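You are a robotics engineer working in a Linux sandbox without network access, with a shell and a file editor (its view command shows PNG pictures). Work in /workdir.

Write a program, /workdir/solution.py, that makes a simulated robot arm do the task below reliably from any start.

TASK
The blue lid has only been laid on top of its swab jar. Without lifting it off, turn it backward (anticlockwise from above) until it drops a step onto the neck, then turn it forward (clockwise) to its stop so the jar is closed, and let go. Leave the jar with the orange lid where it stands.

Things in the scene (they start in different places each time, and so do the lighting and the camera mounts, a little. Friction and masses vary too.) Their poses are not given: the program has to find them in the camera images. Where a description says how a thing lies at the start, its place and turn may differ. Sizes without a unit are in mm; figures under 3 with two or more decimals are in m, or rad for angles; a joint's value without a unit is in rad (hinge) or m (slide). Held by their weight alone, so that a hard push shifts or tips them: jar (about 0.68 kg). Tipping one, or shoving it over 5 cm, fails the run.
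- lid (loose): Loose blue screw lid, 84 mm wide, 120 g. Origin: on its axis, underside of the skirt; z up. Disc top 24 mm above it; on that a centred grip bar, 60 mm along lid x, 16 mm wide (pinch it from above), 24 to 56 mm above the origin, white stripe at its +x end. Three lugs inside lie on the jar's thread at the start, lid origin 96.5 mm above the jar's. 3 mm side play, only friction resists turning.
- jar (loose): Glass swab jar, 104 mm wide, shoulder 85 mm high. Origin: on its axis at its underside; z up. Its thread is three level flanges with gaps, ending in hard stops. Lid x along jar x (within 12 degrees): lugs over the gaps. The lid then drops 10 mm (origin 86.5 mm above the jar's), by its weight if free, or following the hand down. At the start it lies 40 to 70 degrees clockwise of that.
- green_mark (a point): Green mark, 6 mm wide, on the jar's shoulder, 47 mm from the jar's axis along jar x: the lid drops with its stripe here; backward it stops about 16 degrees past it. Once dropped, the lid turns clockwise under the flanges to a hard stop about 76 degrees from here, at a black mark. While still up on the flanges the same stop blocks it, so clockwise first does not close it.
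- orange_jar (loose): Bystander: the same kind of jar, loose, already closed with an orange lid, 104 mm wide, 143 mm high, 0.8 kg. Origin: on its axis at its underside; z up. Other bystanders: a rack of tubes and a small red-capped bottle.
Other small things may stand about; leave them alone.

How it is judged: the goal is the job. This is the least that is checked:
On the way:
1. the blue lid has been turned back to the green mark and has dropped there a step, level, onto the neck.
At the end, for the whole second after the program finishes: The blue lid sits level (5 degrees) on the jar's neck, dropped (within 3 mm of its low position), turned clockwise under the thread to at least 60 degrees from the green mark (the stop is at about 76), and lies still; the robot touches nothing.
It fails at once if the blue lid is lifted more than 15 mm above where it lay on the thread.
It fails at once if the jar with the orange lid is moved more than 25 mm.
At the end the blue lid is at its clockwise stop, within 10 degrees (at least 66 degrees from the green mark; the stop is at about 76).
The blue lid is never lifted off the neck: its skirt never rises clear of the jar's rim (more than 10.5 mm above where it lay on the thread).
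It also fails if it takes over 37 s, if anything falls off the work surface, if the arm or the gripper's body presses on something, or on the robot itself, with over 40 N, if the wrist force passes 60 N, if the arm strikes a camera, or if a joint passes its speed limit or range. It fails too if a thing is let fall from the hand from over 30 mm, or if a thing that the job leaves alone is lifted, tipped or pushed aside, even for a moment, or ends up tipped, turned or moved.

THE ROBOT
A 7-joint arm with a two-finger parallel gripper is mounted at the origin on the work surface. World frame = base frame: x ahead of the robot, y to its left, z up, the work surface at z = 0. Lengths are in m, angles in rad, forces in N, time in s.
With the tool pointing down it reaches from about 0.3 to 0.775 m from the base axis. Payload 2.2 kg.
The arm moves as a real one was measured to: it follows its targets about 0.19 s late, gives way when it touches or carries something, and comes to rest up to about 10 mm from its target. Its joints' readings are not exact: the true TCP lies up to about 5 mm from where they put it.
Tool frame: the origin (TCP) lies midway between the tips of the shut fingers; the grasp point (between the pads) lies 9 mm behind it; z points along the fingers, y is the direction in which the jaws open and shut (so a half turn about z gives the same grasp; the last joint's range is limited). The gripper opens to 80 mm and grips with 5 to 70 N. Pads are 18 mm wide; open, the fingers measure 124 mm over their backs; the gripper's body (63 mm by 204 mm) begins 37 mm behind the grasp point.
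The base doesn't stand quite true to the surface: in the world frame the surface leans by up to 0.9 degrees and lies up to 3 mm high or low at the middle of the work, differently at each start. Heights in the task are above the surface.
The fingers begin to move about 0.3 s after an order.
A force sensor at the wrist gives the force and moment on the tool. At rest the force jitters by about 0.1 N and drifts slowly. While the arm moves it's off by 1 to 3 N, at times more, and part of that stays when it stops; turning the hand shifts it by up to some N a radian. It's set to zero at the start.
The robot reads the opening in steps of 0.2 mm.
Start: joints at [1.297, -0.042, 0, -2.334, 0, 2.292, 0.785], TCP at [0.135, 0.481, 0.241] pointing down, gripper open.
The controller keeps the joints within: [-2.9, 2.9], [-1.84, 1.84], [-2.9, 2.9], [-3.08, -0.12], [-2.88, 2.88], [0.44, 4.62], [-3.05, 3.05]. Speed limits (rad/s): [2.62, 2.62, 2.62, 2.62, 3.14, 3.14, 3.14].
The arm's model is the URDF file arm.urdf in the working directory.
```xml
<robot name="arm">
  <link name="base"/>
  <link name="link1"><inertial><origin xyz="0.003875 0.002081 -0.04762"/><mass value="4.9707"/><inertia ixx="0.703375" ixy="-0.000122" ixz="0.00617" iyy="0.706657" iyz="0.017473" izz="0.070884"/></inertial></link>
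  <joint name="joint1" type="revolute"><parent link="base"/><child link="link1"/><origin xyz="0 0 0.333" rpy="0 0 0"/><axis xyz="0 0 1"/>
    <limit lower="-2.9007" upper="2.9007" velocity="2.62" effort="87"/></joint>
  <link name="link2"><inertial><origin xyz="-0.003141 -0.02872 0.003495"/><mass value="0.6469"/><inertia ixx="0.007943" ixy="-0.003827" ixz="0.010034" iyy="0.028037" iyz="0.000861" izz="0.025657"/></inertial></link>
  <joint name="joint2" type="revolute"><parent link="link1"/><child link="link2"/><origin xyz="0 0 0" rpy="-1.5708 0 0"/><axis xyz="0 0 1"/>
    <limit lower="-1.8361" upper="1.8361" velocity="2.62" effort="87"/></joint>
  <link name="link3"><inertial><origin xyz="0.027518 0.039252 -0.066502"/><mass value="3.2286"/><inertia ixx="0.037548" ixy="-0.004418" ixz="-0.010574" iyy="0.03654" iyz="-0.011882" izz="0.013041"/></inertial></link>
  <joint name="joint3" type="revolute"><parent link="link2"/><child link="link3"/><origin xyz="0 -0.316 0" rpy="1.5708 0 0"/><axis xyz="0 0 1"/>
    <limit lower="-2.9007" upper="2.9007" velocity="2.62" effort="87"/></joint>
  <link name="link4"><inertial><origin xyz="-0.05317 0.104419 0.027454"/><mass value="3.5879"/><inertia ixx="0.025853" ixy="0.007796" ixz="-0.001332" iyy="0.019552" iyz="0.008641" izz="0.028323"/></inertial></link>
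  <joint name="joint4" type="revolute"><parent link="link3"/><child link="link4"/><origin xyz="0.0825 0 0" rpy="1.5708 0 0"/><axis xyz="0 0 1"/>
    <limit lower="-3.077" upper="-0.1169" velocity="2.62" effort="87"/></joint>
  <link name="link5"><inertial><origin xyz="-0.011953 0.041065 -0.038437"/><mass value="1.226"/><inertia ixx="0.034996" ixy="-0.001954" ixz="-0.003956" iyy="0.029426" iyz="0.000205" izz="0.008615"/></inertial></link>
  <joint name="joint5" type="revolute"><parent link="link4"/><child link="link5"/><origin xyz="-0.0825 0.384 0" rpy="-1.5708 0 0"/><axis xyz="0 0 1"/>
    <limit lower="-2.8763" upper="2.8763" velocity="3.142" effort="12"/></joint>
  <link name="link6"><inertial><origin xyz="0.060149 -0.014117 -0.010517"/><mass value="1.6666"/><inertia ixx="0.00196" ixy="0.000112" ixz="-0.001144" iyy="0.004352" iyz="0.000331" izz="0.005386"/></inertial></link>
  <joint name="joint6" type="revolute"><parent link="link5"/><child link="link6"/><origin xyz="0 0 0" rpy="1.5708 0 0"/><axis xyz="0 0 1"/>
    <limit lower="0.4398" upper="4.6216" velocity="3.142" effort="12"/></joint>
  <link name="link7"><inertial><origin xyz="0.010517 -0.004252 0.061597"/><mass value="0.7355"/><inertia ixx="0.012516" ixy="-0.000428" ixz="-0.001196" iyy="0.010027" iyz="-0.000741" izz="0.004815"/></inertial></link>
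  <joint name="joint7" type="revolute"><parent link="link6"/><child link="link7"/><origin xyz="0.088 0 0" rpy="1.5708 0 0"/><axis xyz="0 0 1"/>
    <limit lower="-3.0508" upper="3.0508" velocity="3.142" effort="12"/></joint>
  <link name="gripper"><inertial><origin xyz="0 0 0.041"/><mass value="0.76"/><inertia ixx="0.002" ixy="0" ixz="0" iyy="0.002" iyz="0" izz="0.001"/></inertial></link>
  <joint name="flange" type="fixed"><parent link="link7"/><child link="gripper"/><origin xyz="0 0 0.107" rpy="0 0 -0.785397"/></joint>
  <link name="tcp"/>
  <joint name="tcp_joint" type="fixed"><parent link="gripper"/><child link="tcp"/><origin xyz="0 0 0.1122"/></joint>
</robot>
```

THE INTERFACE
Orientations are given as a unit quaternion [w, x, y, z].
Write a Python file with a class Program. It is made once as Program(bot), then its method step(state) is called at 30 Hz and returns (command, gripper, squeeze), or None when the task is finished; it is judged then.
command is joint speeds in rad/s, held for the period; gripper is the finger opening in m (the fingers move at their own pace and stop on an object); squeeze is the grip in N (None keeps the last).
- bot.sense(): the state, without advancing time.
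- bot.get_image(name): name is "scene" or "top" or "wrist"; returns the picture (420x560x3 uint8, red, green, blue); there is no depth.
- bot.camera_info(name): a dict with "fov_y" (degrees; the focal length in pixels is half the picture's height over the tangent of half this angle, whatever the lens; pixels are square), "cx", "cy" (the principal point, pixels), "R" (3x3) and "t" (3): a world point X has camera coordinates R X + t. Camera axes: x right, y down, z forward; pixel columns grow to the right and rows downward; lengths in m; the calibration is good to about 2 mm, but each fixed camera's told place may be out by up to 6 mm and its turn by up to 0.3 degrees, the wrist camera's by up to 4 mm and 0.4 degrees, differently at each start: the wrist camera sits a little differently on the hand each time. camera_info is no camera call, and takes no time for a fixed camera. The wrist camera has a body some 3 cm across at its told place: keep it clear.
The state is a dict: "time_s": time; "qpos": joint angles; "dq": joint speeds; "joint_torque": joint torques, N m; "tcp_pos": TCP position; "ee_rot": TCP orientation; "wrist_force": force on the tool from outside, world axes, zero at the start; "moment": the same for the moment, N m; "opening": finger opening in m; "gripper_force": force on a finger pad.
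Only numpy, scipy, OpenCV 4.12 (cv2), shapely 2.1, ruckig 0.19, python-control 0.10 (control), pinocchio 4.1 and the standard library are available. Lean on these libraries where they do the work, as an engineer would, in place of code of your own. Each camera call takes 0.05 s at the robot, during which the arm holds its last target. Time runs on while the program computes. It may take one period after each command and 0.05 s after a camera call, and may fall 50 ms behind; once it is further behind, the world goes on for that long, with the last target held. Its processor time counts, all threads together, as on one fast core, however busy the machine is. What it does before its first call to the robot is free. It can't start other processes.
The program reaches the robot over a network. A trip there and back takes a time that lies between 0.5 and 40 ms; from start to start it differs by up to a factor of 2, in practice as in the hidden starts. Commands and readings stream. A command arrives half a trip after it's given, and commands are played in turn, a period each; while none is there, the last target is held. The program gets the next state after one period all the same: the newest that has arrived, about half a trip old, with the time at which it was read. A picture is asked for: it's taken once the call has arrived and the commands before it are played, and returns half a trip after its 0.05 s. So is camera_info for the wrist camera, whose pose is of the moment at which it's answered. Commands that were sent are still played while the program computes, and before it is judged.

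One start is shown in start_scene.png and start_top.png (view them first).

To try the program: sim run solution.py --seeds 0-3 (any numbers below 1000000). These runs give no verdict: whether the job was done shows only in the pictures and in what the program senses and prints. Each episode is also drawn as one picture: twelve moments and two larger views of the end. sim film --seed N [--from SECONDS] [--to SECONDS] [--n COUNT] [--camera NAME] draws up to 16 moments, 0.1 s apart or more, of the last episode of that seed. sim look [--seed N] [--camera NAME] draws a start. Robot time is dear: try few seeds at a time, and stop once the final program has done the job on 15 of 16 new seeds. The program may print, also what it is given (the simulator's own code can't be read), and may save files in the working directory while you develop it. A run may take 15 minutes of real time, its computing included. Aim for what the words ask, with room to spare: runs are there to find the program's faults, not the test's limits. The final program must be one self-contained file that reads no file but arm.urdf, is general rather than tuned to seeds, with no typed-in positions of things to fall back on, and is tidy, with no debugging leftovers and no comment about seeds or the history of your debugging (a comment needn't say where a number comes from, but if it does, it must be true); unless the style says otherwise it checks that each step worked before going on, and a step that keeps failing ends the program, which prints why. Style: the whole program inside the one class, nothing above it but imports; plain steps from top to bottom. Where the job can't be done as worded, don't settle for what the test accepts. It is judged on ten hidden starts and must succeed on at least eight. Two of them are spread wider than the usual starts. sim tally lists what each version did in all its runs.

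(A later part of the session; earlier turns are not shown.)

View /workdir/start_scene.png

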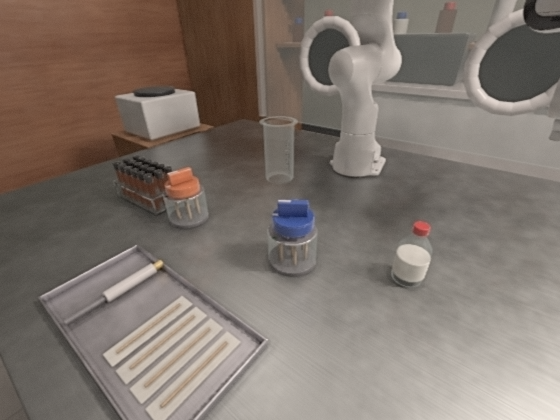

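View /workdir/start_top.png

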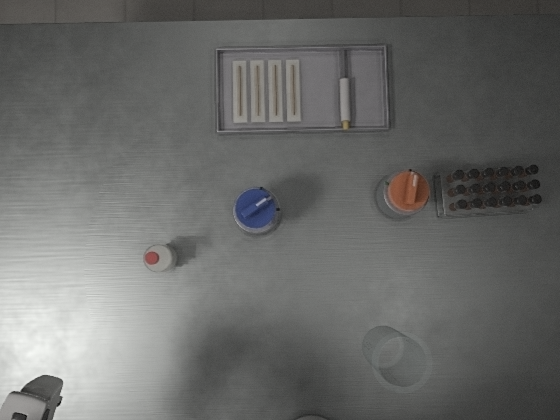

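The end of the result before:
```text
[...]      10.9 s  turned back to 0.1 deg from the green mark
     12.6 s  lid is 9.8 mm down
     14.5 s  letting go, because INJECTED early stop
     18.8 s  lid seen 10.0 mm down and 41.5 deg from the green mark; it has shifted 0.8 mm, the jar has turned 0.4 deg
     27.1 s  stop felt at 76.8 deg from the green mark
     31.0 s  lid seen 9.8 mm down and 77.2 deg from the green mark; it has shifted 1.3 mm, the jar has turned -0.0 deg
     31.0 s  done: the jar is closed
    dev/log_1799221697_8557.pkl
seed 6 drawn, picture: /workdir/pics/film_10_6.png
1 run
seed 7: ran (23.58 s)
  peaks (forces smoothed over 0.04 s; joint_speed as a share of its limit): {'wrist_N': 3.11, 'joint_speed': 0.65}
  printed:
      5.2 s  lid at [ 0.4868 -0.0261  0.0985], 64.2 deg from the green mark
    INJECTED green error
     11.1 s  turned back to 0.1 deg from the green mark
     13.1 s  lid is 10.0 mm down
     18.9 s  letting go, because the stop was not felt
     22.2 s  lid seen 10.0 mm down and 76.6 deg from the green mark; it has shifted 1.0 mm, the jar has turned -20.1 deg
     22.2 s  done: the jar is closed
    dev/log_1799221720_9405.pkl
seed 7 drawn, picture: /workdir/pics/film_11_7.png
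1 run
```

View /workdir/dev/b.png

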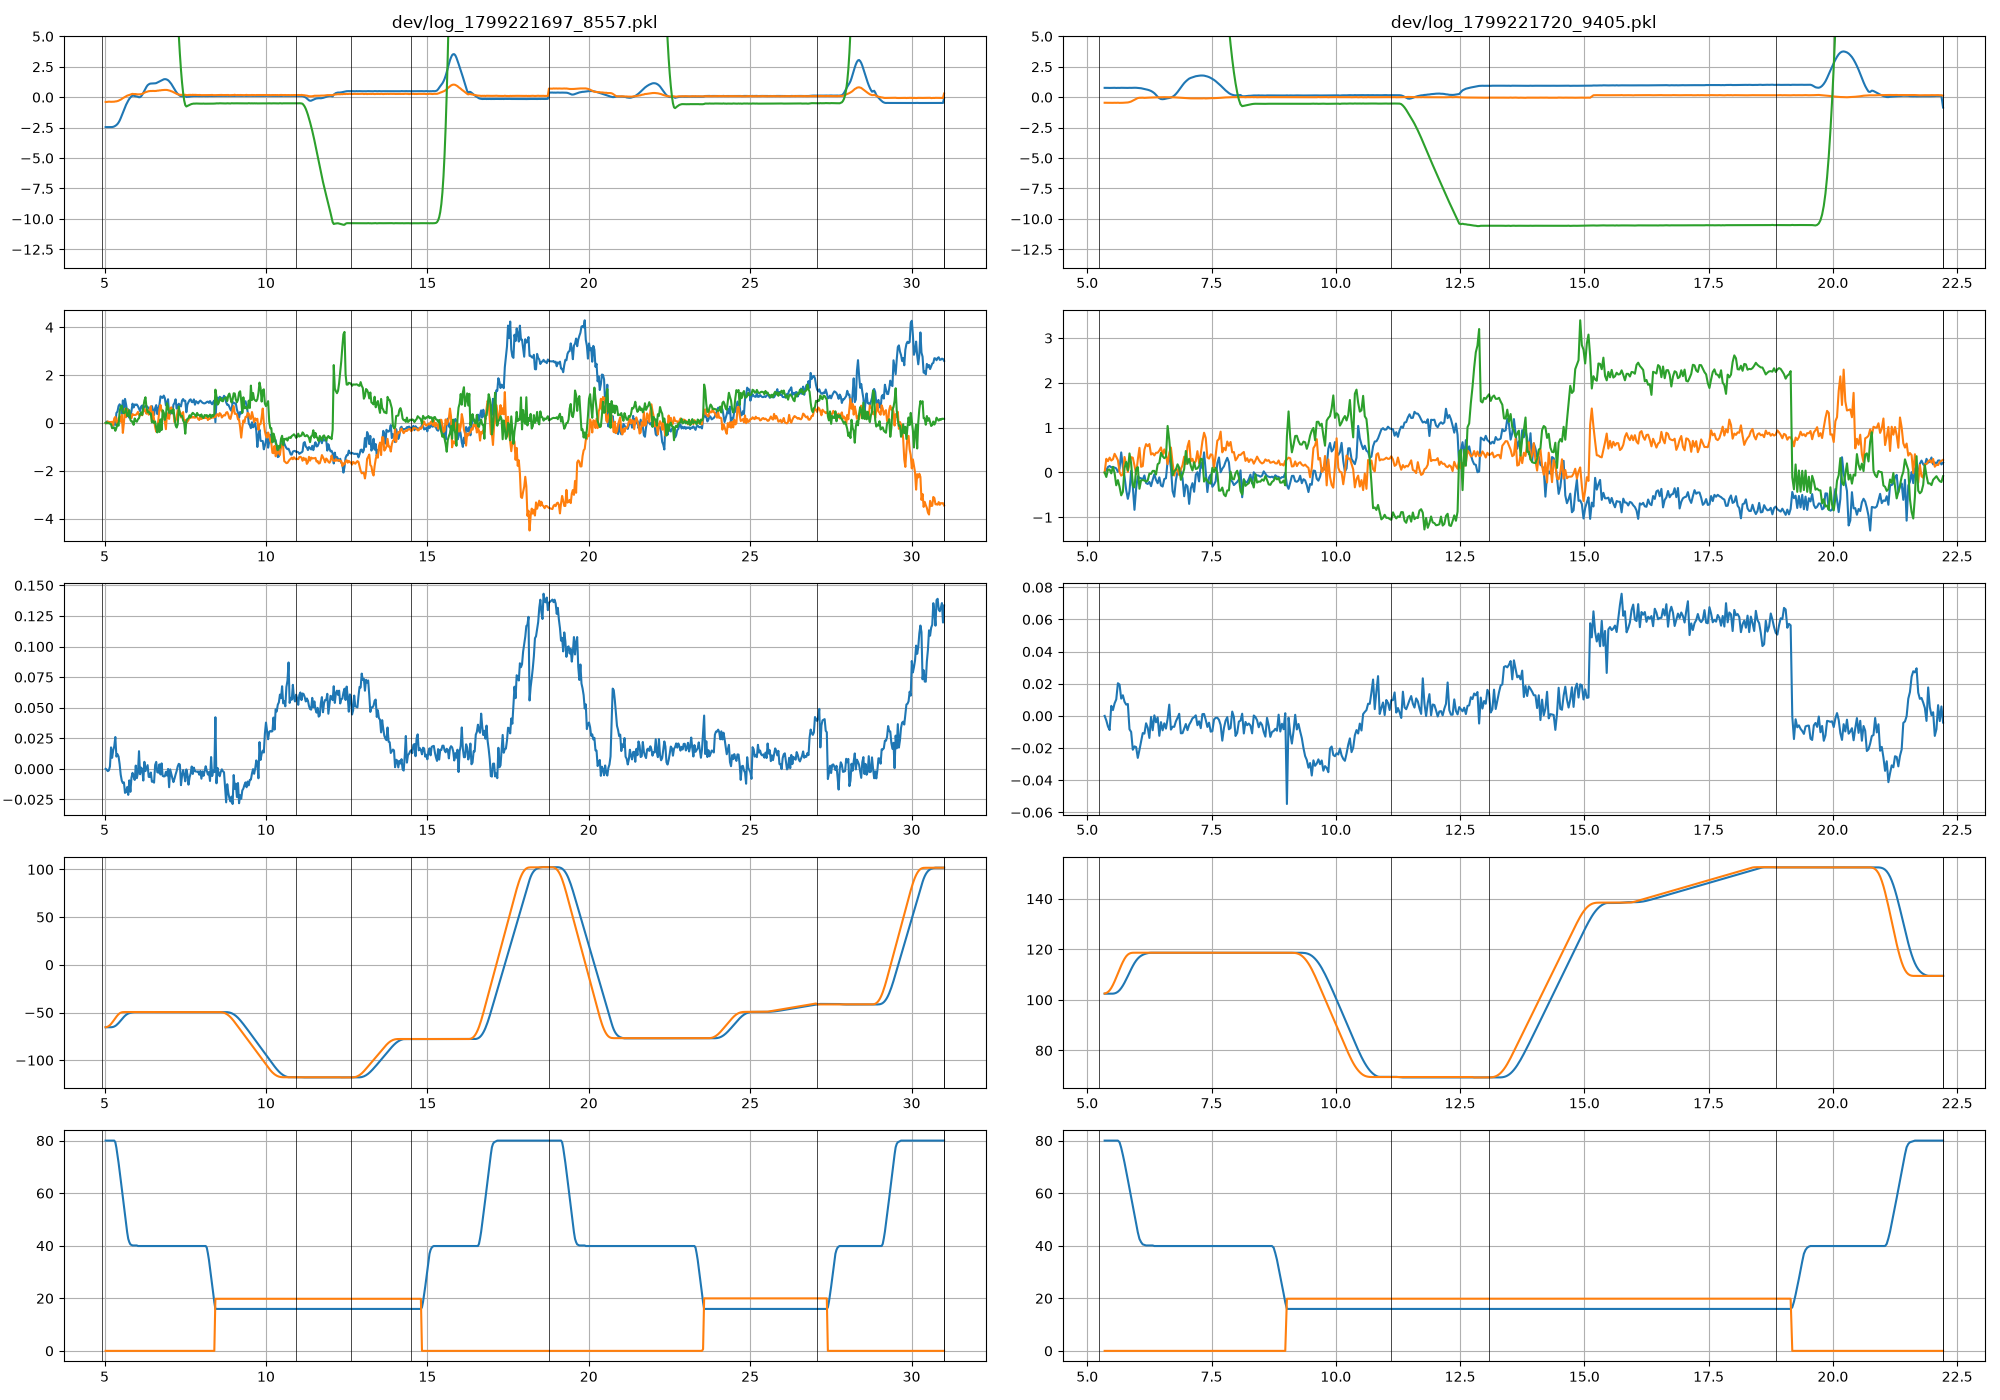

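```bash
cd /workdir; cat solution.py; awk 'length>120' solution.py; python3 - <<'E'
import numpy as np
from solution import Program
class B:
    def sense(s):return dict(qpos=np.zeros(7))
p=Program(B())
for r in (.3,.35,.5,.7,.75,.775):
    for z in (.115,.215): print(r,z,p.joints_for(np.array([r*.8,r*.6,z]),1).round(2))
E
```

```bash
cd /workdir; sim run solution.py --seeds 100-103
```

```text
from collections import deque

import cv2
import numpy as np
import pinocchio as pin
from ruckig import InputParameter, Ruckig, Trajectory
from scipy.ndimage import gaussian_filter1d
from scipy.optimize import least_squares
from shapely import Polygon


class Program:
    """Closes the blue lid: look, pinch the bar, turn back, lower, turn forward, let go, check.

    The steps are generators that yield once per control period. Units are m, rad, N and s;
    angles about the vertical count anticlockwise from above.
    """

    DT = 1 / 30
    TRIES = 3
    TIME_LIMIT, TIME_TO_CLOSE, TIME_TO_TIGHTEN = 37.0, 18.0, 14.0

    # Lid and jar. Heights on the lid are above its origin, the others above the surface.
    LID_RADIUS, DISC_TOP, BAR_TOP = 0.042, 0.024, 0.056
    BAR_WIDTH = 0.016
    LID_HEIGHT, DROP = 0.0965, 0.010
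    SHOULDER, MARK_RADIUS = 0.085, 0.047
    STOP_ANGLE, USUAL_BACK_TURN = np.radians(76), np.radians(55)

    # The hand: TCP heights above the lid's origin, openings and grip.
    LOOK_HEIGHT, GRIP_HEIGHT = 0.115, 0.035
    LOOK_ASIDE = np.radians(15)  # off the stripe, so that the lid does not hide the green mark
    WIDE, NARROW, SQUEEZE = 0.080, 0.040, 20.0

    # Touch: what counts as contact, and how far either side of the expected stop to feel for it.
    SEAT_FORCE, BUMP_FORCE = 2.0, 8.0
    STOP_MOMENT, JAM_MOMENT = 0.02, 0.25
    CREEP_ANGLE = np.radians(7)

    # The arm: its spring to the target, its dry friction and its lateness.
    JOINT_STIFFNESS = np.diag([37.0, 30.0, 50.0, 25.0, 35.0, 25.0, 9.0])
    FLANGE_STIFFNESS = np.diag([405.0, 405.0, 405.0, 16.0, 16.0, 16.0])
    FRICTION = np.array([0.55, 0.90, 0.40, 0.65, 0.40, 0.75, 0.30])
    HOLDING_TORQUE = np.array([0.0, -0.5, 0.0, 0.1, 0.0, 0.0, 0.0])
    DELAY_PERIODS, LAG = 3, 0.11
    SPEED = np.array([1.0, 1.0, 1.0, 1.0, 1.0, 1.0, 2.2])
    ACCELERATION = np.array([2.0, 2.0, 2.0, 2.0, 2.0, 2.0, 6.0])
    WRIST_RANGE = 2.93

    class Failed(Exception):
        """A step did not work."""

    def __init__(self, bot):
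        self.bot = bot
        self.model = pin.buildModelFromUrdf("arm.urdf")
        self.data = self.model.createData()
        self.state = bot.sense()
        self.goal = np.array(self.state["qpos"])      # where the joints should go
        self.target = self.goal.copy()                # what the controller has been sent
        self.expected = self.goal.copy()              # the goal, as late as the arm follows it
        self.goals = deque([self.goal.copy()] * (self.DELAY_PERIODS + 1), self.DELAY_PERIODS + 1)
        self.trim = np.zeros(7)                       # integral action, N m
        self.servoed = np.ones(7, bool)               # the other joints rest on their friction
        self.wrenches = deque(maxlen=10)
        self.opening = self.WIDE
        self.zero = np.zeros(6)
        self.lid = self.stripe = self.green = None    # the lid's origin; bearings of stripe and mark
        self.start_place = self.start_green = None
        self.thread_height = None                     # of the lid's origin before it drops
        self.grip_height = None                       # of the TCP above the held lid's origin
        self.flip = 0.0                               # 0: hand x along the stripe; pi: against it
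        self.mounting = 0j                            # the wrist camera's level error, x + iy
        self.steps = self.job()

    def step(self, state):
        self.state = state
        self.wrenches.append(np.r_[state["wrist_force"], state["moment"]])
        try:
            next(self.steps)
        except StopIteration:
            return None
        return self.servo(), self.opening, self.SQUEEZE

    # ---------------------------------------------------------------- the job

    def job(self):
        try:
            yield from self.repeat(self.spot)
            yield from self.repeat(self.survey)
            for _ in range(self.TRIES):
                try:
                    yield from self.pinch()
                    if not self.is_down():
                        yield from self.turn_back()
                        yield from self.lower()
                    yield from self.turn_forward()
                except self.Failed as why:
                    self.report(f"letting go, because {why}")
                yield from self.repeat(self.let_go)
                if (yield from self.repeat(self.inspect)):
                    self.report("done: the jar is closed")
                    return
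                needed = self.TIME_TO_TIGHTEN if self.is_down() else self.TIME_TO_CLOSE
                if self.state["time_s"] + needed > self.TIME_LIMIT:
                    break
            raise self.Failed("the lid is not down at its stop, and no time or try is left")
        except self.Failed as why:
            self.report(f"giving up: {why}")

    def repeat(self, action):
        """Run a step, again if it fails; its last failure is passed on."""
        for _ in range(self.TRIES - 1):
            try:
                return (yield from action())
            except self.Failed as why:
                self.report(f"trying again, because {why}")
        return (yield from action())

    def spot(self):
        """Find the lid roughly with the top camera."""
        yield
        self.lid, self.stripe = self.find_lid(*self.picture("top"), self.LID_HEIGHT, fit_height=False)

    def survey(self):
        """Measure the lid and the green mark with the wrist camera, from two opposite sides."""
        self.green = self.stripe + self.USUAL_BACK_TURN
        self.mounting, self.flip = 0j, 0.0
        self.make_wrist_room(margin=0.5)
        facing_marks, sightings = self.stripe + self.LOOK_ASIDE, []
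        for flip in (np.pi - self.flip, self.flip):
            image, camera = yield from self.look(facing_marks + flip)
            sightings.append((self.lid, self.stripe, self.hand_yaw()))
            if flip == 0:
                self.thread_height = self.lid[2]
                self.green = self.find_green(image, camera)

        # The camera's mounting error turns with the hand, so two views tell it from the lid's place.
        origins, stripes, yaws = map(np.array, zip(*sightings))
        place, self.mounting = np.linalg.solve(np.c_[np.ones(2), np.exp(1j * yaws)],
                                               origins[:, 0] + 1j * origins[:, 1])
        if abs(self.mounting) > 0.012 or np.ptp(origins[:, 2]) > 0.007 or abs(self.wrap(np.ptp(stripes))) > 0.12:
            raise self.Failed("the two views of the lid disagree")
        self.lid = np.array([place.real, place.imag, self.thread_height])
        self.stripe = np.angle(np.exp(1j * stripes).sum())
        self.start_place, self.start_green = self.lid[:2], self.green
        self.report(f"lid at {np.round(self.lid, 4)}, {self.degrees_closed(self.stripe):.1f} deg from the green mark")

    def pinch(self):
        """Come down astride the bar, with the last joint on the lid's axis, and close the fingers."""
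        self.opening = self.NARROW
        self.make_wrist_room(margin=0.2)
        wrist = self.wrist_for(self.stripe + self.flip)
        grip = self.lid + [0, 0, self.GRIP_HEIGHT]
        yield from self.move(self.joints_for(self.lid + [0, 0, self.LOOK_HEIGHT], wrist))
        self.tare()
        bumped = yield from self.move(self.joints_for(grip, wrist), pace=0.15,
                                      until=lambda: self.lift() > self.BUMP_FORCE)
        if bumped:
            raise self.Failed("the fingers met something on the way down")
        yield from self.wait(0.3)
        yield from self.wait(1.5, until=lambda: self.miss(grip) < 0.0006)
        if self.miss(grip) > 0.002:
            raise self.Failed("the hand did not settle over the bar")
        self.rest()
        self.opening = 0.0
        yield from self.wait(0.3)
        self.tare()
        yield from self.wait(2.0, until=lambda: self.state["gripper_force"] > 0.7 * self.SQUEEZE)
        yield from self.wait(0.1)
        self.check_grip()
        self.grip_height = self.state["tcp_pos"][2] - self.lid[2]

    def turn_back(self):
        """Turn anticlockwise until the stripe is at the green mark."""
        if (yield from self.turn_to(self.green, 0.8, until=lambda: self.drag() < -self.JAM_MOMENT)):
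            raise self.Failed("the lid jammed on the way back")
        self.check_grip()
        self.report(f"turned back to {self.degrees_closed(self.held_stripe()):.1f} deg from the green mark")

    def lower(self):
        """Follow the lid down its step until it bears on the neck; if it stays up, try to either side."""
        tcp_on_thread = self.thread_height + self.grip_height
        for side in (0, 6, -6):
            if side:
                yield from self.turn_to(self.green + np.radians(side), 0.3)
            below_seat = np.r_[self.state["tcp_pos"][:2], tcp_on_thread - self.DROP - 0.006]
            seated = yield from self.move(self.joints_for(below_seat, self.goal[6]), pace=0.025,
                                          until=lambda: self.lift() > self.SEAT_FORCE, run_out=0.6)
            self.rest()
            yield from self.wait(0.3)
            drop = tcp_on_thread - self.state["tcp_pos"][2]
            self.report(f"lid is {1000 * drop:.1f} mm down")
            if seated and drop > self.DROP - 0.002:
                return
        raise self.Failed("the lid did not drop at the green mark")

    def turn_forward(self):
        """Turn clockwise, creeping at the end until the stop is felt: the loose jar spins very easily."""
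        stop = self.green - self.STOP_ANGLE
        self.tare()
        if self.wrap(self.held_stripe() - stop) > self.CREEP_ANGLE:
            if (yield from self.turn_to(stop + self.CREEP_ANGLE, 0.7, until=lambda: self.drag() > self.JAM_MOMENT)):
                raise self.Failed("the lid jammed before its stop")
            yield from self.wait(0.2)
            self.tare()
        felt = yield from self.turn_to(stop - self.CREEP_ANGLE, 0.1, until=lambda: self.drag() > self.STOP_MOMENT)
        if not felt:
            raise self.Failed("the stop was not felt")
        self.check_grip()
        self.report(f"stop felt at {self.degrees_closed(self.held_stripe()):.1f} deg from the green mark")

    def let_go(self):
        """Open the fingers and, once they are off the bar, rise straight up."""
        def is_open():
            return self.state["opening"] > self.NARROW - 0.005

        self.rest()
        self.opening = self.NARROW
        yield from self.wait(1.5, until=is_open)
        if not is_open():
            raise self.Failed("the fingers did not open")
        above = np.r_[self.state["tcp_pos"][:2], self.lid[2] + self.LOOK_HEIGHT]
        yield from self.move(self.joints_for(above, self.goal[6]), pace=0.4)

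    def inspect(self):
        """Whether the lid, left alone, is seen a step lower and at its stop."""
        image, camera = yield from self.look(self.green - self.USUAL_BACK_TURN + self.LOOK_ASIDE)
        self.green = self.find_green(image, camera)
        # The stripe runs on across the disc, where its bearing suffers less from parallax.
        self.stripe, _ = self.find_line(image[..., 0], camera, self.lid + [0, 0, self.DISC_TOP],
                                        0.032, 0.040, self.stripe, np.radians(10))
        drop, closed = self.thread_height - self.lid[2], self.degrees_closed(self.stripe)
        self.report(f"lid seen {1000 * drop:.1f} mm down and {closed:.1f} deg from the green mark; it has shifted "
                    f"{1000 * np.linalg.norm(self.lid[:2] - self.start_place):.1f} mm, the jar has turned "
                    f"{np.degrees(self.wrap(self.green - self.start_green)):.1f} deg")
        return self.is_down() and closed > 70

    def look(self, yaw):
        """Stand still above the lid with the hand at yaw, and measure the lid and its stripe afresh."""
        self.opening = self.WIDE
        wrist = np.clip(self.wrist_for(yaw), -self.WRIST_RANGE, self.WRIST_RANGE)
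        yield from self.move(self.joints_for(self.lid + [0, 0, self.LOOK_HEIGHT], wrist), run_out=0.3)
        self.rest()
        yield from self.wait(0.2)
        yield from self.wait(1.0, until=lambda: np.abs(self.state["dq"]).max() < 0.006)
        image, camera = self.picture("wrist")
        error = self.mounting * np.exp(1j * self.hand_yaw())
        camera[:, 3] += camera[:, :2] @ [error.real, error.imag]
        self.lid, self.stripe = self.find_lid(image, camera, self.lid[2], fit_height=True)
        return image, camera

    def make_wrist_room(self, margin):
        """Take the bar the other way round if the last joint would run out of range."""
        midway = self.wrist_for(self.green - self.STOP_ANGLE / 2 + self.flip)
        if abs(midway) + self.STOP_ANGLE / 2 + margin > self.WRIST_RANGE:
            self.flip = np.pi - self.flip

    # ---------------------------------------------------------------- feeling

    def tare(self):
        self.zero = np.median(self.wrenches, axis=0)

    def lift(self):
        """Upward force on the hand since the last tare."""
        return np.mean(np.array(self.wrenches)[-2:, 2]) - self.zero[2]

    def drag(self):
        """Anticlockwise moment on the hand since the last tare."""
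        return np.median(np.array(self.wrenches)[-5:, 5]) - self.zero[5]

    def miss(self, position):
        return np.linalg.norm((self.state["tcp_pos"] - position)[:2])

    def is_down(self):
        """Whether the lid, as last seen, has dropped its step."""
        return self.thread_height - self.lid[2] > self.DROP - 0.003

    def check_grip(self):
        if abs(self.state["opening"] - self.BAR_WIDTH) > 0.004:
            raise self.Failed(f"the fingers are {1000 * self.state['opening']:.0f} mm apart, not on the bar")

    def hand_yaw(self):
        rotation = self.tcp(self.state["qpos"]).rotation
        return np.arctan2(rotation[1, 0], rotation[0, 0])

    def held_stripe(self):
        return self.hand_yaw() - self.flip

    def degrees_closed(self, stripe):
        return np.degrees(self.wrap(self.green - stripe))

    def report(self, text):
        print(f"{self.state['time_s']:5.1f} s  {text}")

    # ---------------------------------------------------------------- moving

    def servo(self):
        """Joint speeds that lead the goal by enough to overcome the joints' friction."""
        q = self.state["qpos"]
        speed = (self.goal - self.goals[-1]) / self.DT
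        self.expected += (self.goals[1] - self.expected) * self.DT / (self.LAG + self.DT / 2)
        self.goals.append(self.goal.copy())
        error = self.expected - q
        jacobian = self.jacobian(q, "gripper")
        stiffness = self.JOINT_STIFFNESS + jacobian.T @ self.FLANGE_STIFFNESS @ jacobian
        correction = stiffness @ np.clip(error, -0.005, 0.005)
        self.trim = np.clip(self.trim + 2.0 * self.DT * correction, -self.FRICTION, self.FRICTION)
        self.trim[~self.servoed] = 0.0
        friction = self.FRICTION * np.tanh((error + 0.5 * speed) / 0.001)
        torque = self.HOLDING_TORQUE + self.servoed * (friction + self.trim + 0.5 * correction)
        wanted = self.goal + np.linalg.solve(stiffness, torque)
        command = np.clip((wanted - self.target) / self.DT, -1.15 * self.SPEED, 1.15 * self.SPEED)
        self.target += command * self.DT
        return command

    def move(self, q, pace=1.0, until=None, run_out=0.0):
        """Take the whole arm to q. Returns True if until() cut the move short."""
        self.servoed[:] = True
        return (yield from self.glide(q, pace * self.SPEED, max(pace, 0.1) * self.ACCELERATION, until, run_out))

    def turn_to(self, stripe, speed, until=None):
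        """Turn the held lid with the last joint alone. Returns True if until() cut the turn short."""
        q = self.goal.copy()
        q[6] = self.state["qpos"][6] - self.wrap(stripe - self.held_stripe())
        q[6] = np.clip(q[6], -self.WRIST_RANGE, self.WRIST_RANGE)
        self.servoed[6] = True
        return (yield from self.glide(q, speed, 2.0, until, 0.3))

    def glide(self, q, speed, acceleration, until, run_out):
        """Move the goal smoothly along a straight line in joint space, then wait run_out for the arm."""
        start, span = self.goal.copy(), q - self.goal
        reach = np.maximum(np.abs(span), 1e-4)
        limits = InputParameter(1)
        limits.target_position = [1.0]
        limits.max_velocity = [np.min(speed / reach)]
        limits.max_acceleration = [np.min(acceleration / reach)]
        limits.max_jerk = [5 * limits.max_acceleration[0]]
        path = Trajectory(1)
        Ruckig(1).calculate(limits, path)
        for t in np.arange(self.DT, path.duration + run_out + self.DT, self.DT):
            self.goal = start + span * path.at_time(min(t, path.duration))[0][0]
            yield
            if until and until():
                return True
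        return False

    def wait(self, seconds, until=None):
        for _ in range(round(seconds / self.DT)):
            if until and until():
                return
            yield

    def rest(self):
        """Stop where the arm is and let the joints' friction hold it, so that it yields to the jar."""
        self.servoed[:] = False
        self.goal = np.array(self.state["qpos"])
        self.expected = self.goal.copy()
        self.goals.extend([self.goal.copy()] * len(self.goals))

    def wrist_for(self, yaw):
        """The last joint's angle for a hand over the lid with its x axis at yaw."""
        return self.wrap(np.arctan2(self.lid[1], self.lid[0]) + np.pi / 4 - yaw)

    def tcp(self, q):
        pin.framesForwardKinematics(self.model, self.data, q)
        return self.data.oMf[self.model.getFrameId("tcp")].copy()

    def jacobian(self, q, frame):
        return pin.computeFrameJacobian(self.model, self.data, q, self.model.getFrameId(frame),
                                        pin.LOCAL_WORLD_ALIGNED)

    def joints_for(self, position, wrist):
        """Joints with the TCP at position, pointing down, and the last joint at wrist."""
        q = np.array([np.arctan2(position[1], position[0]), 0.2, 0.0, -2.1, 0.0, 2.3, wrist])
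        free = [0, 1, 3, 5]
        for _ in range(20):
            pose = self.tcp(q)
            error = np.r_[position - pose.translation, np.cross(pose.rotation[:, 2], [0, 0, -1])[:2]]
            if np.linalg.norm(error) < 1e-5:
                return q
            q[free] += np.linalg.lstsq(self.jacobian(q, "tcp")[:5, free], error, rcond=1e-3)[0]
        raise self.Failed("the lid is out of reach")

    # ---------------------------------------------------------------- seeing

    def picture(self, name):
        """The image, white-balanced on the grey bench, and the camera's 3 x 4 projection matrix."""
        image = self.bot.get_image(name).astype(np.float32)
        grey = np.median(image[::8, ::8], axis=(0, 1)) + 1
        image *= grey.mean() / grey
        info = self.bot.camera_info(name)
        focal = image.shape[0] / 2 / np.tan(np.radians(info["fov_y"]) / 2)
        lens = np.array([[focal, 0, info["cx"]], [0, focal, info["cy"]], [0, 0, 1]])
        return image, lens @ np.c_[info["R"], info["t"]]

    @staticmethod
    def sample(channel, camera, centre, offsets):
        """The channel's values at level offsets (complex, x + iy) from a world point."""
        points = centre + np.stack([offsets.real, offsets.imag, np.zeros(offsets.shape)], axis=-1)
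        rays = points.reshape(len(offsets), -1, 3) @ camera[:, :3].T + camera[:, 3]
        pixels = (rays[..., :2] / rays[..., 2:]).astype(np.float32)
        return cv2.remap(np.ascontiguousarray(channel), pixels, None, cv2.INTER_LINEAR).reshape(offsets.shape)

    def find_lid(self, image, camera, height, fit_height):
        """The lid's origin and the bearing of its stripe, given about how high the origin lies."""
        red, green, blue = cv2.split(cv2.GaussianBlur(image, (3, 3), 0.7))
        blueness = blue - (red + green) / 2
        mask = (blueness > 0.2 * blue + 5).astype(np.uint8)
        eye = -np.linalg.solve(camera[:, :3], camera[:, 3])
        found = []
        for patch in cv2.findContours(mask, cv2.RETR_EXTERNAL, cv2.CHAIN_APPROX_SIMPLE)[0]:
            if len(patch) < 12:
                continue
            rays = np.linalg.solve(camera[:, :3], np.insert(cv2.convexHull(patch)[:, 0], 2, 1, axis=1).T).T
            outline = eye + rays * (height + self.DISC_TOP - eye[2]) / rays[:, 2:]
            shape = Polygon(outline[:, :2]) if len(outline) > 2 else Polygon()
            if not 0.5 < shape.area / (np.pi * self.LID_RADIUS ** 2) < 1.7:
                continue
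            centre = np.array([shape.centroid.x, shape.centroid.y, height + self.DISC_TOP])
            for window in (0.014, 0.007, 0.004):
                centre, radius, on_circle = self.fit_rim(blueness, camera, centre, window)
                if fit_height:
                    centre = eye + (centre - eye) * self.LID_RADIUS / radius
            origin = centre - [0, 0, self.DISC_TOP]
            stripe, contrast = self.find_line(red, camera, origin + [0, 0, self.BAR_TOP], 0.008, 0.027, 0.0, np.pi)
            if on_circle > 0.5 and abs(radius - self.LID_RADIUS) < 0.005 and contrast > 8:
                found.append((contrast, origin, stripe))
        if not found:
            raise self.Failed("the blue lid and its stripe were not seen")
        return max(found, key=lambda candidate: candidate[0])[1:]

    def find_green(self, image, camera):
        """The bearing of the green mark on the jar's shoulder."""
        greenness = image[..., 1] - np.maximum(image[..., 0], image[..., 2])
        shoulder = np.r_[self.lid[:2], self.thread_height - self.LID_HEIGHT + self.SHOULDER]
        green, contrast = self.find_line(greenness, camera, shoulder, self.MARK_RADIUS - 0.001,
                                         self.MARK_RADIUS + 0.003, self.stripe + np.radians(35), np.radians(60))
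        if contrast < 4:
            raise self.Failed("the green mark was not seen")
        return green

    def fit_rim(self, blueness, camera, centre, window):
        """Centre and radius of the circle where the blue ends, and the share of the edge that lies on it."""
        spokes = np.exp(2j * np.pi * np.arange(96) / 96)
        pixel = camera[2] @ np.r_[centre, 1] / np.linalg.norm(np.cross(camera[0, :3], camera[2, :3]))
        spacing = 0.0002
        radii = self.LID_RADIUS + np.arange(-window, window, spacing)
        profiles = self.sample(blueness, camera, centre, spokes[:, None] * radii)
        slopes = gaussian_filter1d(profiles, pixel / spacing, order=1)
        edge = spokes * radii[np.argmin(slopes, axis=1)] / pixel
        fit = least_squares(lambda c: np.abs(edge - c[0] - 1j * c[1]) - c[2], [0, 0, self.LID_RADIUS / pixel],
                            loss="cauchy", f_scale=window / 0.007, ftol=1e-4)
        x, y, radius = fit.x * pixel
        return centre + [x, y, 0], radius, np.mean(np.abs(fit.fun) < 2)

    def find_line(self, channel, camera, centre, inner, outer, middle, spread):
        """Bearing and contrast of a level radial line, 6 mm wide, that is high in the channel."""
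        bearings = middle + np.arange(-spread, spread, np.radians(0.5))
        across = np.array([-0.0055, -0.0045, -0.002, -0.001, 0.0, 0.001, 0.002, 0.0045, 0.0055])
        offsets = np.exp(1j * bearings)[:, None, None] * (np.linspace(inner, outer, 8)[:, None] + 1j * across)
        profile = self.sample(channel, camera, centre, offsets).mean(axis=1)
        score = profile[:, 2:-2].mean(axis=1) - profile[:, [0, 1, -2, -1]].mean(axis=1)
        best = np.argmax(score)
        apart = self.wrap(bearings - bearings[best])
        weights = np.maximum(score - 0.6 * score[best], 1e-9) * (np.abs(apart) < 0.25)
        return bearings[best] + np.average(apart, weights=weights), score[best]

    @staticmethod
    def wrap(angle):
        return (angle + np.pi) % (2 * np.pi) - np.pi
0.3 0.115 [ 0.64 -0.28  0.   -3.04  0.    2.76  1.  ]
0.3 0.215 [ 0.64 -0.65  0.   -2.97  0.    2.32  1.  ]
0.35 0.115 [ 0.64 -0.14  0.   -2.89  0.    2.75  1.  ]
0.35 0.215 [ 0.64 -0.45  0.   -2.83  0.    2.37  1.  ]
0.5 0.115 [ 0.64  0.21  0.   -2.4   0.    2.61  1.  ]
0.5 0.215 [ 0.64  0.    0.   -2.36  0.    2.36  1.  ]
0.7 0.115 [ 0.64  0.7   0.   -1.58  0.    2.28  1.  ]
0.7 0.215 [ 0.64  0.56  0.   -1.53  0.    2.1   1.  ]
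0.75 0.115 [ 0.64  0.87  0.   -1.27  0.    2.15  1.  ]
0.75 0.215 [ 0.64  0.75  0.   -1.22  0.    1.97  1.  ]
0.775 0.115 [ 0.64  0.98  0.   -1.07  0.    2.05  1.  ]
0.775 0.215 [ 0.64  0.88  0.   -1.    0.    1.88  1.  ]
```

```text
seed 100: ran (21.67 s)
  peaks (forces smoothed over 0.04 s; joint_speed as a share of its limit): {'wrist_N': 3.56, 'joint_speed': 0.65}
  printed:
      4.9 s  lid at [0.5398 0.1352 0.0968], 49.2 deg from the green mark
     10.6 s  turned back to 0.1 deg from the green mark
     12.4 s  lid is 9.8 mm down
     16.2 s  stop felt at 73.2 deg from the green mark
     20.3 s  lid seen 10.0 mm down and 75.3 deg from the green mark; it has shifted 0.5 mm, the jar has turned 0.0 deg
     20.3 s  done: the jar is closed
seed 101: ran (21.43 s)
  peaks (forces smoothed over 0.04 s; joint_speed as a share of its limit): {'wrist_N': 3.59, 'joint_speed': 0.65}
  printed:
      5.3 s  lid at [ 0.5687 -0.0792  0.0983], 55.0 deg from the green mark
     11.0 s  turned back to 0.1 deg from the green mark
     12.8 s  lid is 9.6 mm down
     16.9 s  stop felt at 75.0 deg from the green mark
     20.1 s  lid seen 10.0 mm down and 76.7 deg from the green mark; it has shifted 0.9 mm, the jar has turned 0.8 deg
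     20.1 s  done: the jar is closed
seed 102: ran (22.17 s)
  peaks (forces smoothed over 0.04 s; joint_speed as a share of its limit): {'wrist_N': 3.68, 'joint_speed': 0.65}
  printed:
      4.9 s  lid at [0.538  0.1752 0.0934], 48.8 deg from the green mark
     10.5 s  turned back to 0.1 deg from the green mark
     12.3 s  lid is 10.0 mm down
     16.8 s  stop felt at 76.8 deg from the green mark
     20.8 s  lid seen 10.1 mm down and 76.8 deg from the green mark; it has shifted 0.7 mm, the jar has turned -0.6 deg
     20.8 s  done: the jar is closed
seed 103: ran (21.87 s)
  peaks (forces smoothed over 0.04 s; joint_speed as a share of its limit): {'wrist_N': 2.16, 'joint_speed': 0.65}
  printed:
      5.6 s  lid at [ 0.4908 -0.2165  0.0943], 56.8 deg from the green mark
     11.4 s  turned back to 0.1 deg from the green mark
     13.0 s  lid is 9.9 mm down
     17.3 s  stop felt at 75.9 deg from the green mark
     20.5 s  lid seen 10.0 mm down and 76.9 deg from the green mark; it has shifted 0.5 mm, the jar has turned 0.4 deg
     20.5 s  done: the jar is closed
seed 100 drawn, picture: /workdir/pics/film_15_100.png
seed 101 drawn, picture: /workdir/pics/film_15_101.png
seed 102 drawn, picture: /workdir/pics/film_15_102.png
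seed 103 drawn, picture: /workdir/pics/film_15_103.png
4 run
```

```bash
cd /workdir; for s in 104-107 108-111 112-115; do sim run solution.py --seeds $s | grep -v -e 'printed:' -e drawn; done; sim tally; python3 - <<'E'
import cv2,glob,numpy as np
t=[]
for s in range(100,116):
    im=cv2.imread(glob.glob(f'pics/film_*_{s}.png')[0]); 
    a=cv2.resize(im[0:225,0:300],(250,187));b=cv2.resize(im[450:675,900:1200],(250,187))
    t.append(np.hstack([np.vstack([a,b]),cv2.resize(im[715:1075,210:490],(290,374))]))
cv2.imwrite('dev/a.png',np.vstack([np.hstack(t[i:i+4]) for i in range(0,16,4)]))
E
```

View /workdir/dev/a.png

```text
seed 104: ran (21.9 s)
  peaks (forces smoothed over 0.04 s; joint_speed as a share of its limit): {'wrist_N': 3.0, 'joint_speed': 0.64}
      5.0 s  lid at [0.5625 0.0925 0.0982], 47.9 deg from the green mark
     10.6 s  turned back to 0.0 deg from the green mark
     12.4 s  lid is 10.0 mm down
     16.5 s  stop felt at 75.1 deg from the green mark
     20.5 s  lid seen 10.0 mm down and 75.6 deg from the green mark; it has shifted 0.3 mm, the jar has turned -0.6 deg
     20.5 s  done: the jar is closed
seed 105: ran (21.82 s)
  peaks (forces smoothed over 0.04 s; joint_speed as a share of its limit): {'wrist_N': 3.73, 'joint_speed': 0.66}
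      4.9 s  lid at [0.5024 0.1287 0.1006], 62.5 deg from the green mark
     10.9 s  turned back to 0.1 deg from the green mark
     12.8 s  lid is 9.9 mm down
     17.2 s  stop felt at 76.5 deg from the green mark
     20.4 s  lid seen 10.0 mm down and 76.7 deg from the green mark; it has shifted 0.3 mm, the jar has turned -0.4 deg
     20.4 s  done: the jar is closed
seed 106: ran (21.57 s)
  peaks (forces smoothed over 0.04 s; joint_speed as a share of its limit): {'wrist_N': 2.65, 'joint_speed': 0.65}
      5.8 s  lid at [ 0.4716 -0.3102  0.0953], 42.8 deg from the green mark
     11.2 s  turned back to 0.1 deg from the green mark
     12.7 s  lid is 10.0 mm down
     17.0 s  stop felt at 76.1 deg from the green mark
     20.2 s  lid seen 10.1 mm down and 76.6 deg from the green mark; it has shifted 0.4 mm, the jar has turned 0.1 deg
     20.2 s  done: the jar is closed
seed 107: ran (21.77 s)
  peaks (forces smoothed over 0.04 s; joint_speed as a share of its limit): {'wrist_N': 3.27, 'joint_speed': 0.69}
      4.9 s  lid at [0.49   0.1684 0.0945], 67.4 deg from the green mark
     11.0 s  turned back to 0.1 deg from the green mark
     12.9 s  lid is 9.8 mm down
     17.1 s  stop felt at 75.7 deg from the green mark
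     20.4 s  lid seen 10.1 mm down and 76.8 deg from the green mark; it has shifted 0.4 mm, the jar has turned -0.2 deg
     20.4 s  done: the jar is closed
4 run
seed 108: ran (22.17 s)
  peaks (forces smoothed over 0.04 s; joint_speed as a share of its limit): {'wrist_N': 2.96, 'joint_speed': 0.64}
      4.9 s  lid at [0.6234 0.1958 0.1009], 59.6 deg from the green mark
     10.7 s  turned back to 0.1 deg from the green mark
     12.3 s  lid is 10.0 mm down
     16.8 s  stop felt at 77.4 deg from the green mark
     20.8 s  lid seen 10.2 mm down and 76.8 deg from the green mark; it has shifted 0.4 mm, the jar has turned -0.5 deg
     20.8 s  done: the jar is closed
seed 109: ran (21.01 s)
  peaks (forces smoothed over 0.04 s; joint_speed as a share of its limit): {'wrist_N': 3.4, 'joint_speed': 0.64}
      5.4 s  lid at [ 0.6266 -0.1386  0.1038], 47.5 deg from the green mark
     10.9 s  turned back to 0.1 deg from the green mark
     12.5 s  lid is 9.5 mm down
     16.5 s  stop felt at 74.4 deg from the green mark
     19.6 s  lid seen 10.1 mm down and 77.0 deg from the green mark; it has shifted 1.2 mm, the jar has turned 1.1 deg
     19.6 s  done: the jar is closed
seed 110: ran (22.9 s)
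  peaks (forces smoothed over 0.04 s; joint_speed as a share of its limit): {'wrist_N': 3.07, 'joint_speed': 0.65}
      5.4 s  lid at [ 0.4578 -0.0942  0.0979], 68.6 deg from the green mark
     11.7 s  turned back to 0.1 deg from the green mark
     13.7 s  lid is 9.9 mm down
     18.2 s  stop felt at 77.0 deg from the green mark
     21.5 s  lid seen 10.0 mm down and 77.5 deg from the green mark; it has shifted 0.5 mm, the jar has turned 0.0 deg
     21.5 s  done: the jar is closed
seed 111: ran (21.17 s)
  peaks (forces smoothed over 0.04 s; joint_speed as a share of its limit): {'wrist_N': 3.79, 'joint_speed': 0.69}
      4.8 s  lid at [0.5793 0.222  0.0992], 65.7 deg from the green mark
     10.8 s  turned back to 0.1 deg from the green mark
     12.4 s  lid is 9.7 mm down
     16.6 s  stop felt at 75.5 deg from the green mark
     19.8 s  lid seen 10.0 mm down and 76.9 deg from the green mark; it has shifted 0.5 mm, the jar has turned 0.2 deg
     19.8 s  done: the jar is closed
4 run
seed 112: ran (22.17 s)
  peaks (forces smoothed over 0.04 s; joint_speed as a share of its limit): {'wrist_N': 2.05, 'joint_speed': 0.64}
      4.8 s  lid at [0.4723 0.1767 0.0939], 44.4 deg from the green mark
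     10.6 s  turned back to 0.1 deg from the green mark
     12.2 s  lid is 9.8 mm down
     16.7 s  stop felt at 77.2 deg from the green mark
     20.8 s  lid seen 10.2 mm down and 76.1 deg from the green mark; it has shifted 1.0 mm, the jar has turned -1.1 deg
     20.8 s  done: the jar is closed
seed 113: ran (21.43 s)
  peaks (forces smoothed over 0.04 s; joint_speed as a share of its limit): {'wrist_N': 2.4, 'joint_speed': 0.69}
      4.9 s  lid at [0.5049 0.1204 0.0996], 60.7 deg from the green mark
     10.9 s  turned back to 0.1 deg from the green mark
     12.6 s  lid is 10.0 mm down
     16.8 s  stop felt at 75.5 deg from the green mark
     20.1 s  lid seen 10.0 mm down and 76.8 deg from the green mark; it has shifted 0.3 mm, the jar has turned 0.4 deg
     20.1 s  done: the jar is closed
seed 114: ran (22.15 s)
  peaks (forces smoothed over 0.04 s; joint_speed as a share of its limit): {'wrist_N': 3.18, 'joint_speed': 0.64}
      5.6 s  lid at [ 0.4632 -0.1977  0.0954], 53.3 deg from the green mark
     11.4 s  turned back to 0.1 deg from the green mark
     13.3 s  lid is 9.7 mm down
     17.5 s  stop felt at 75.5 deg from the green mark
     20.8 s  lid seen 9.9 mm down and 76.8 deg from the green mark; it has shifted 1.0 mm, the jar has turned 0.5 deg
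     20.8 s  done: the jar is closed
seed 115: ran (22.67 s)
  peaks (forces smoothed over 0.04 s; joint_speed as a share of its limit): {'wrist_N': 3.62, 'joint_speed': 0.66}
      5.9 s  lid at [ 0.341  -0.3109  0.0944], 55.5 deg from the green mark
     11.9 s  turned back to 0.1 deg from the green mark
     13.8 s  lid is 9.8 mm down
     18.0 s  stop felt at 75.1 deg from the green mark
     21.3 s  lid seen 10.0 mm down and 76.4 deg from the green mark; it has shifted 0.6 mm, the jar has turned 0.3 deg
     21.3 s  done: the jar is closed
4 run
version 1, dev/p0.py: 1 runs, on seeds 0; peak wrist force 0 N, highest fall 0 mm, largest shift of a thing to be left alone 0 mm
version 2, dev/p1.py: 2 runs, on seeds 0-1; peak wrist force 2 N, highest fall 0 mm, largest shift of a thing to be left alone 0 mm
version 3, dev/logged.py: 2 runs, on seeds 0-1; peak wrist force 4 N, highest fall 0 mm, largest shift of a thing to be left alone 0 mm
version 4, dev/logged.py: 4 runs, on seeds 2-5; peak wrist force 4 N, highest fall 0 mm, largest shift of a thing to be left alone 0 mm
version 5, dev/logged.py: 1 runs, on seeds 6; peak wrist force 3 N, highest fall 0 mm, largest shift of a thing to be left alone 0 mm
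version 6, dev/logged.py: 1 runs, on seeds 7; peak wrist force 3 N, highest fall 0 mm, largest shift of a thing to be left alone 0 mm
version 7, solution.py as it stands: 16 runs, on seeds 100-115; peak wrist force 4 N, highest fall 0 mm, largest shift of a thing to be left alone 0 mm
```

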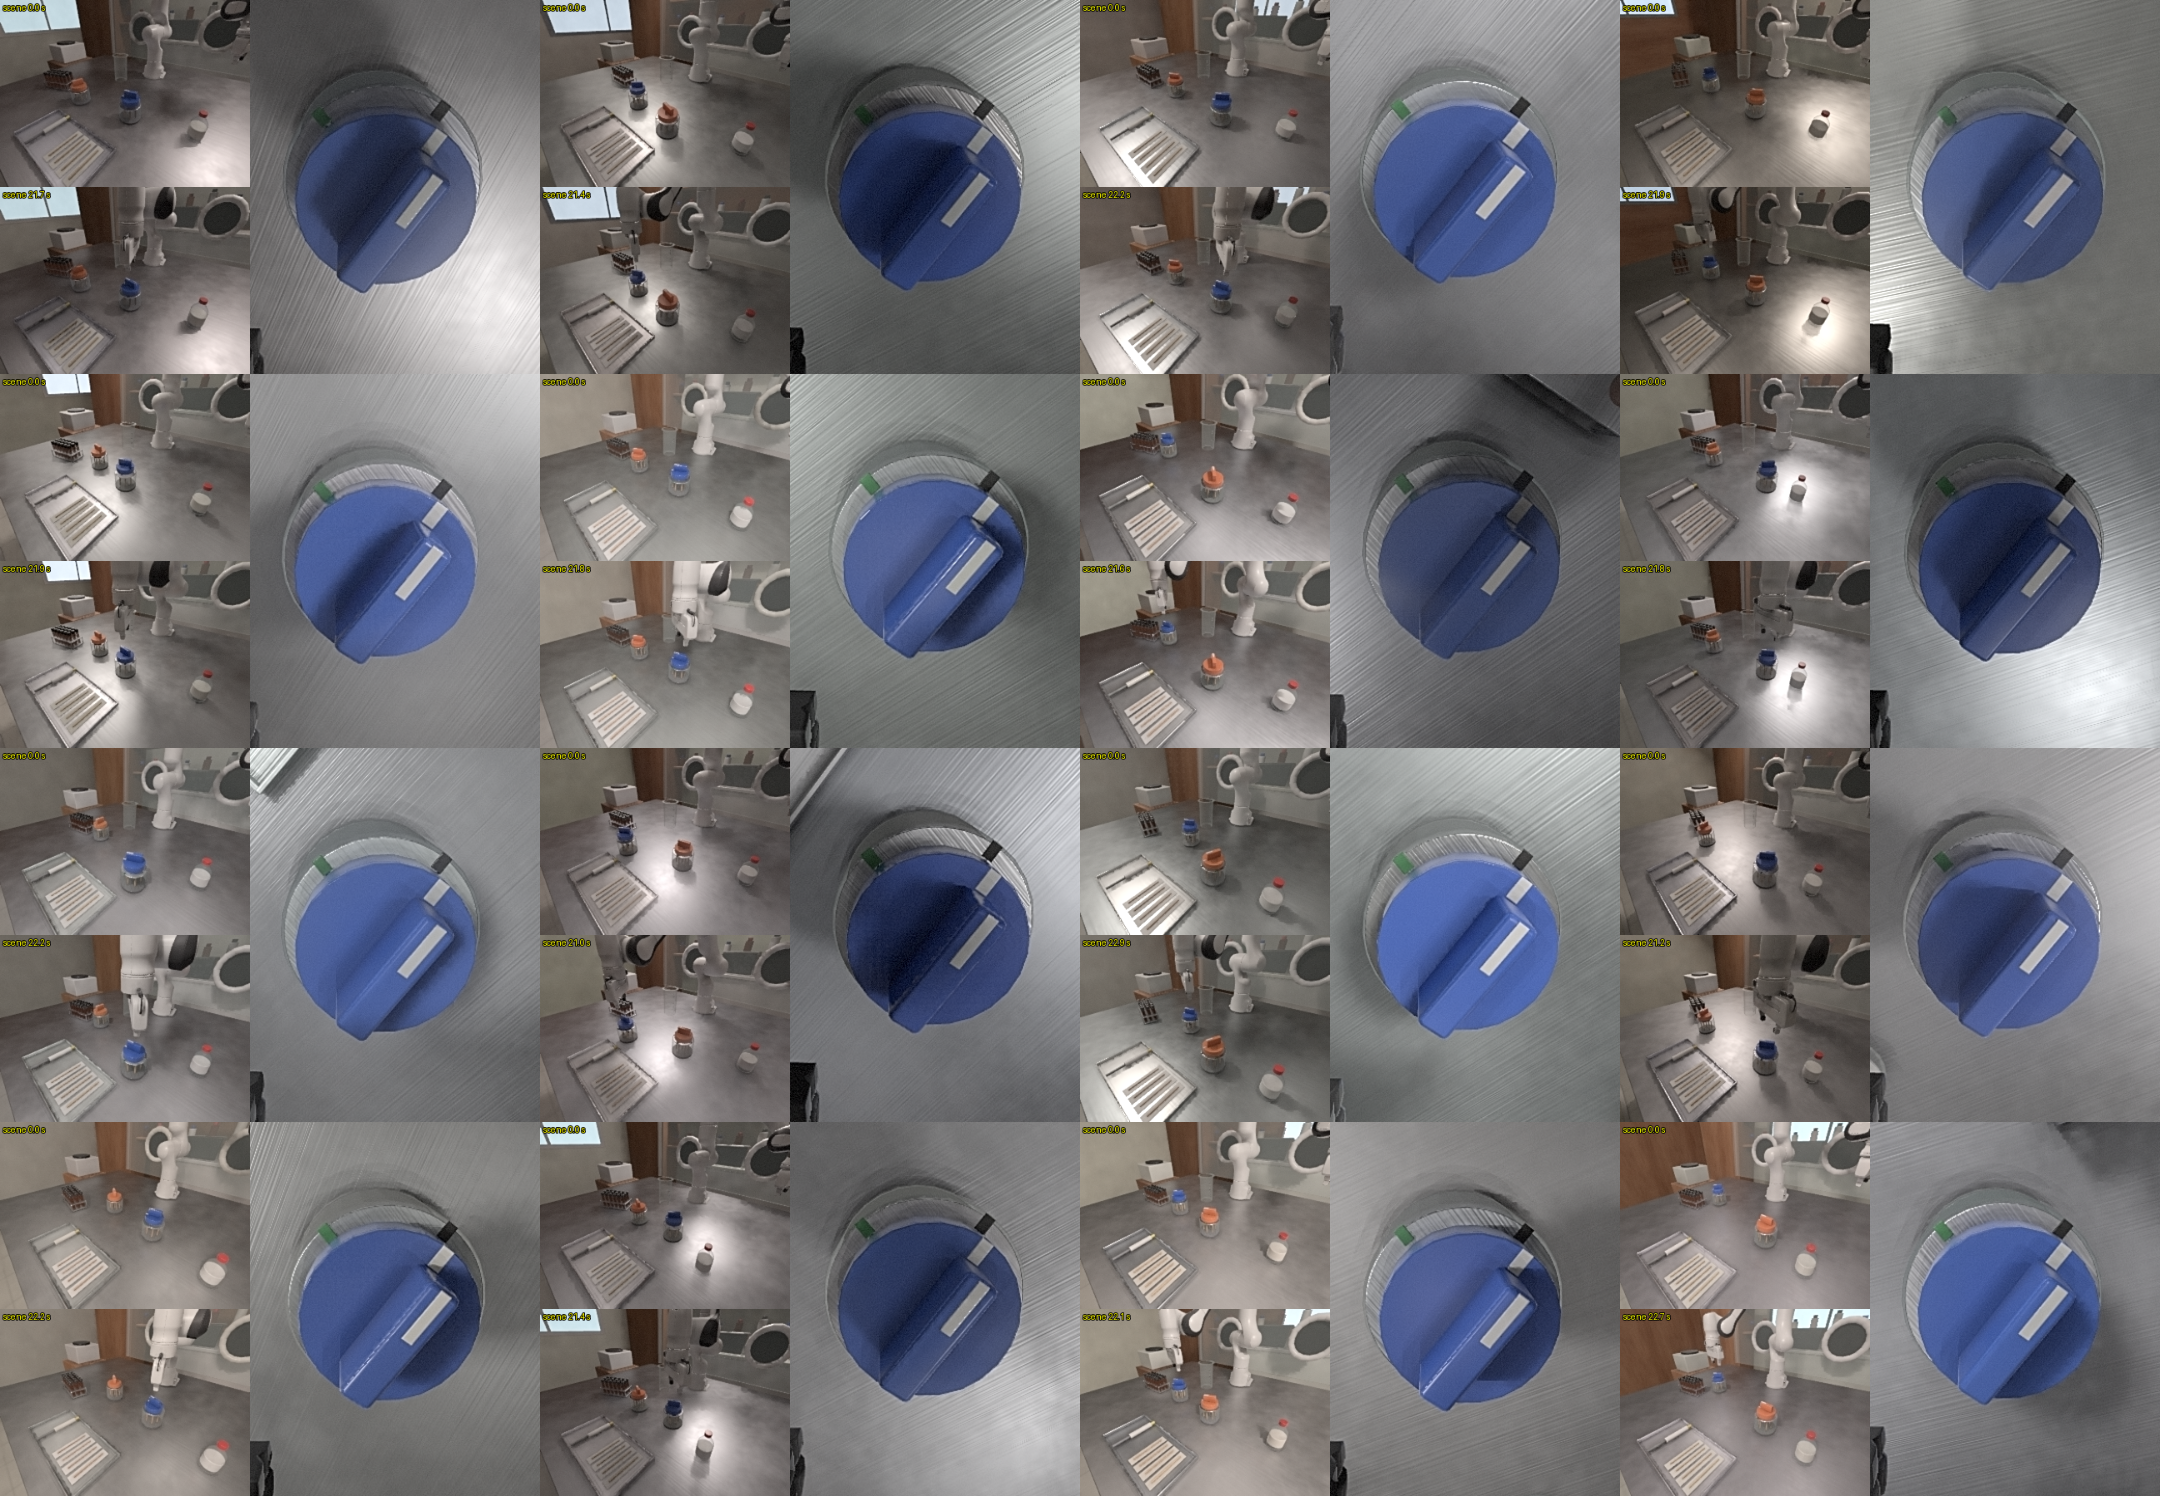

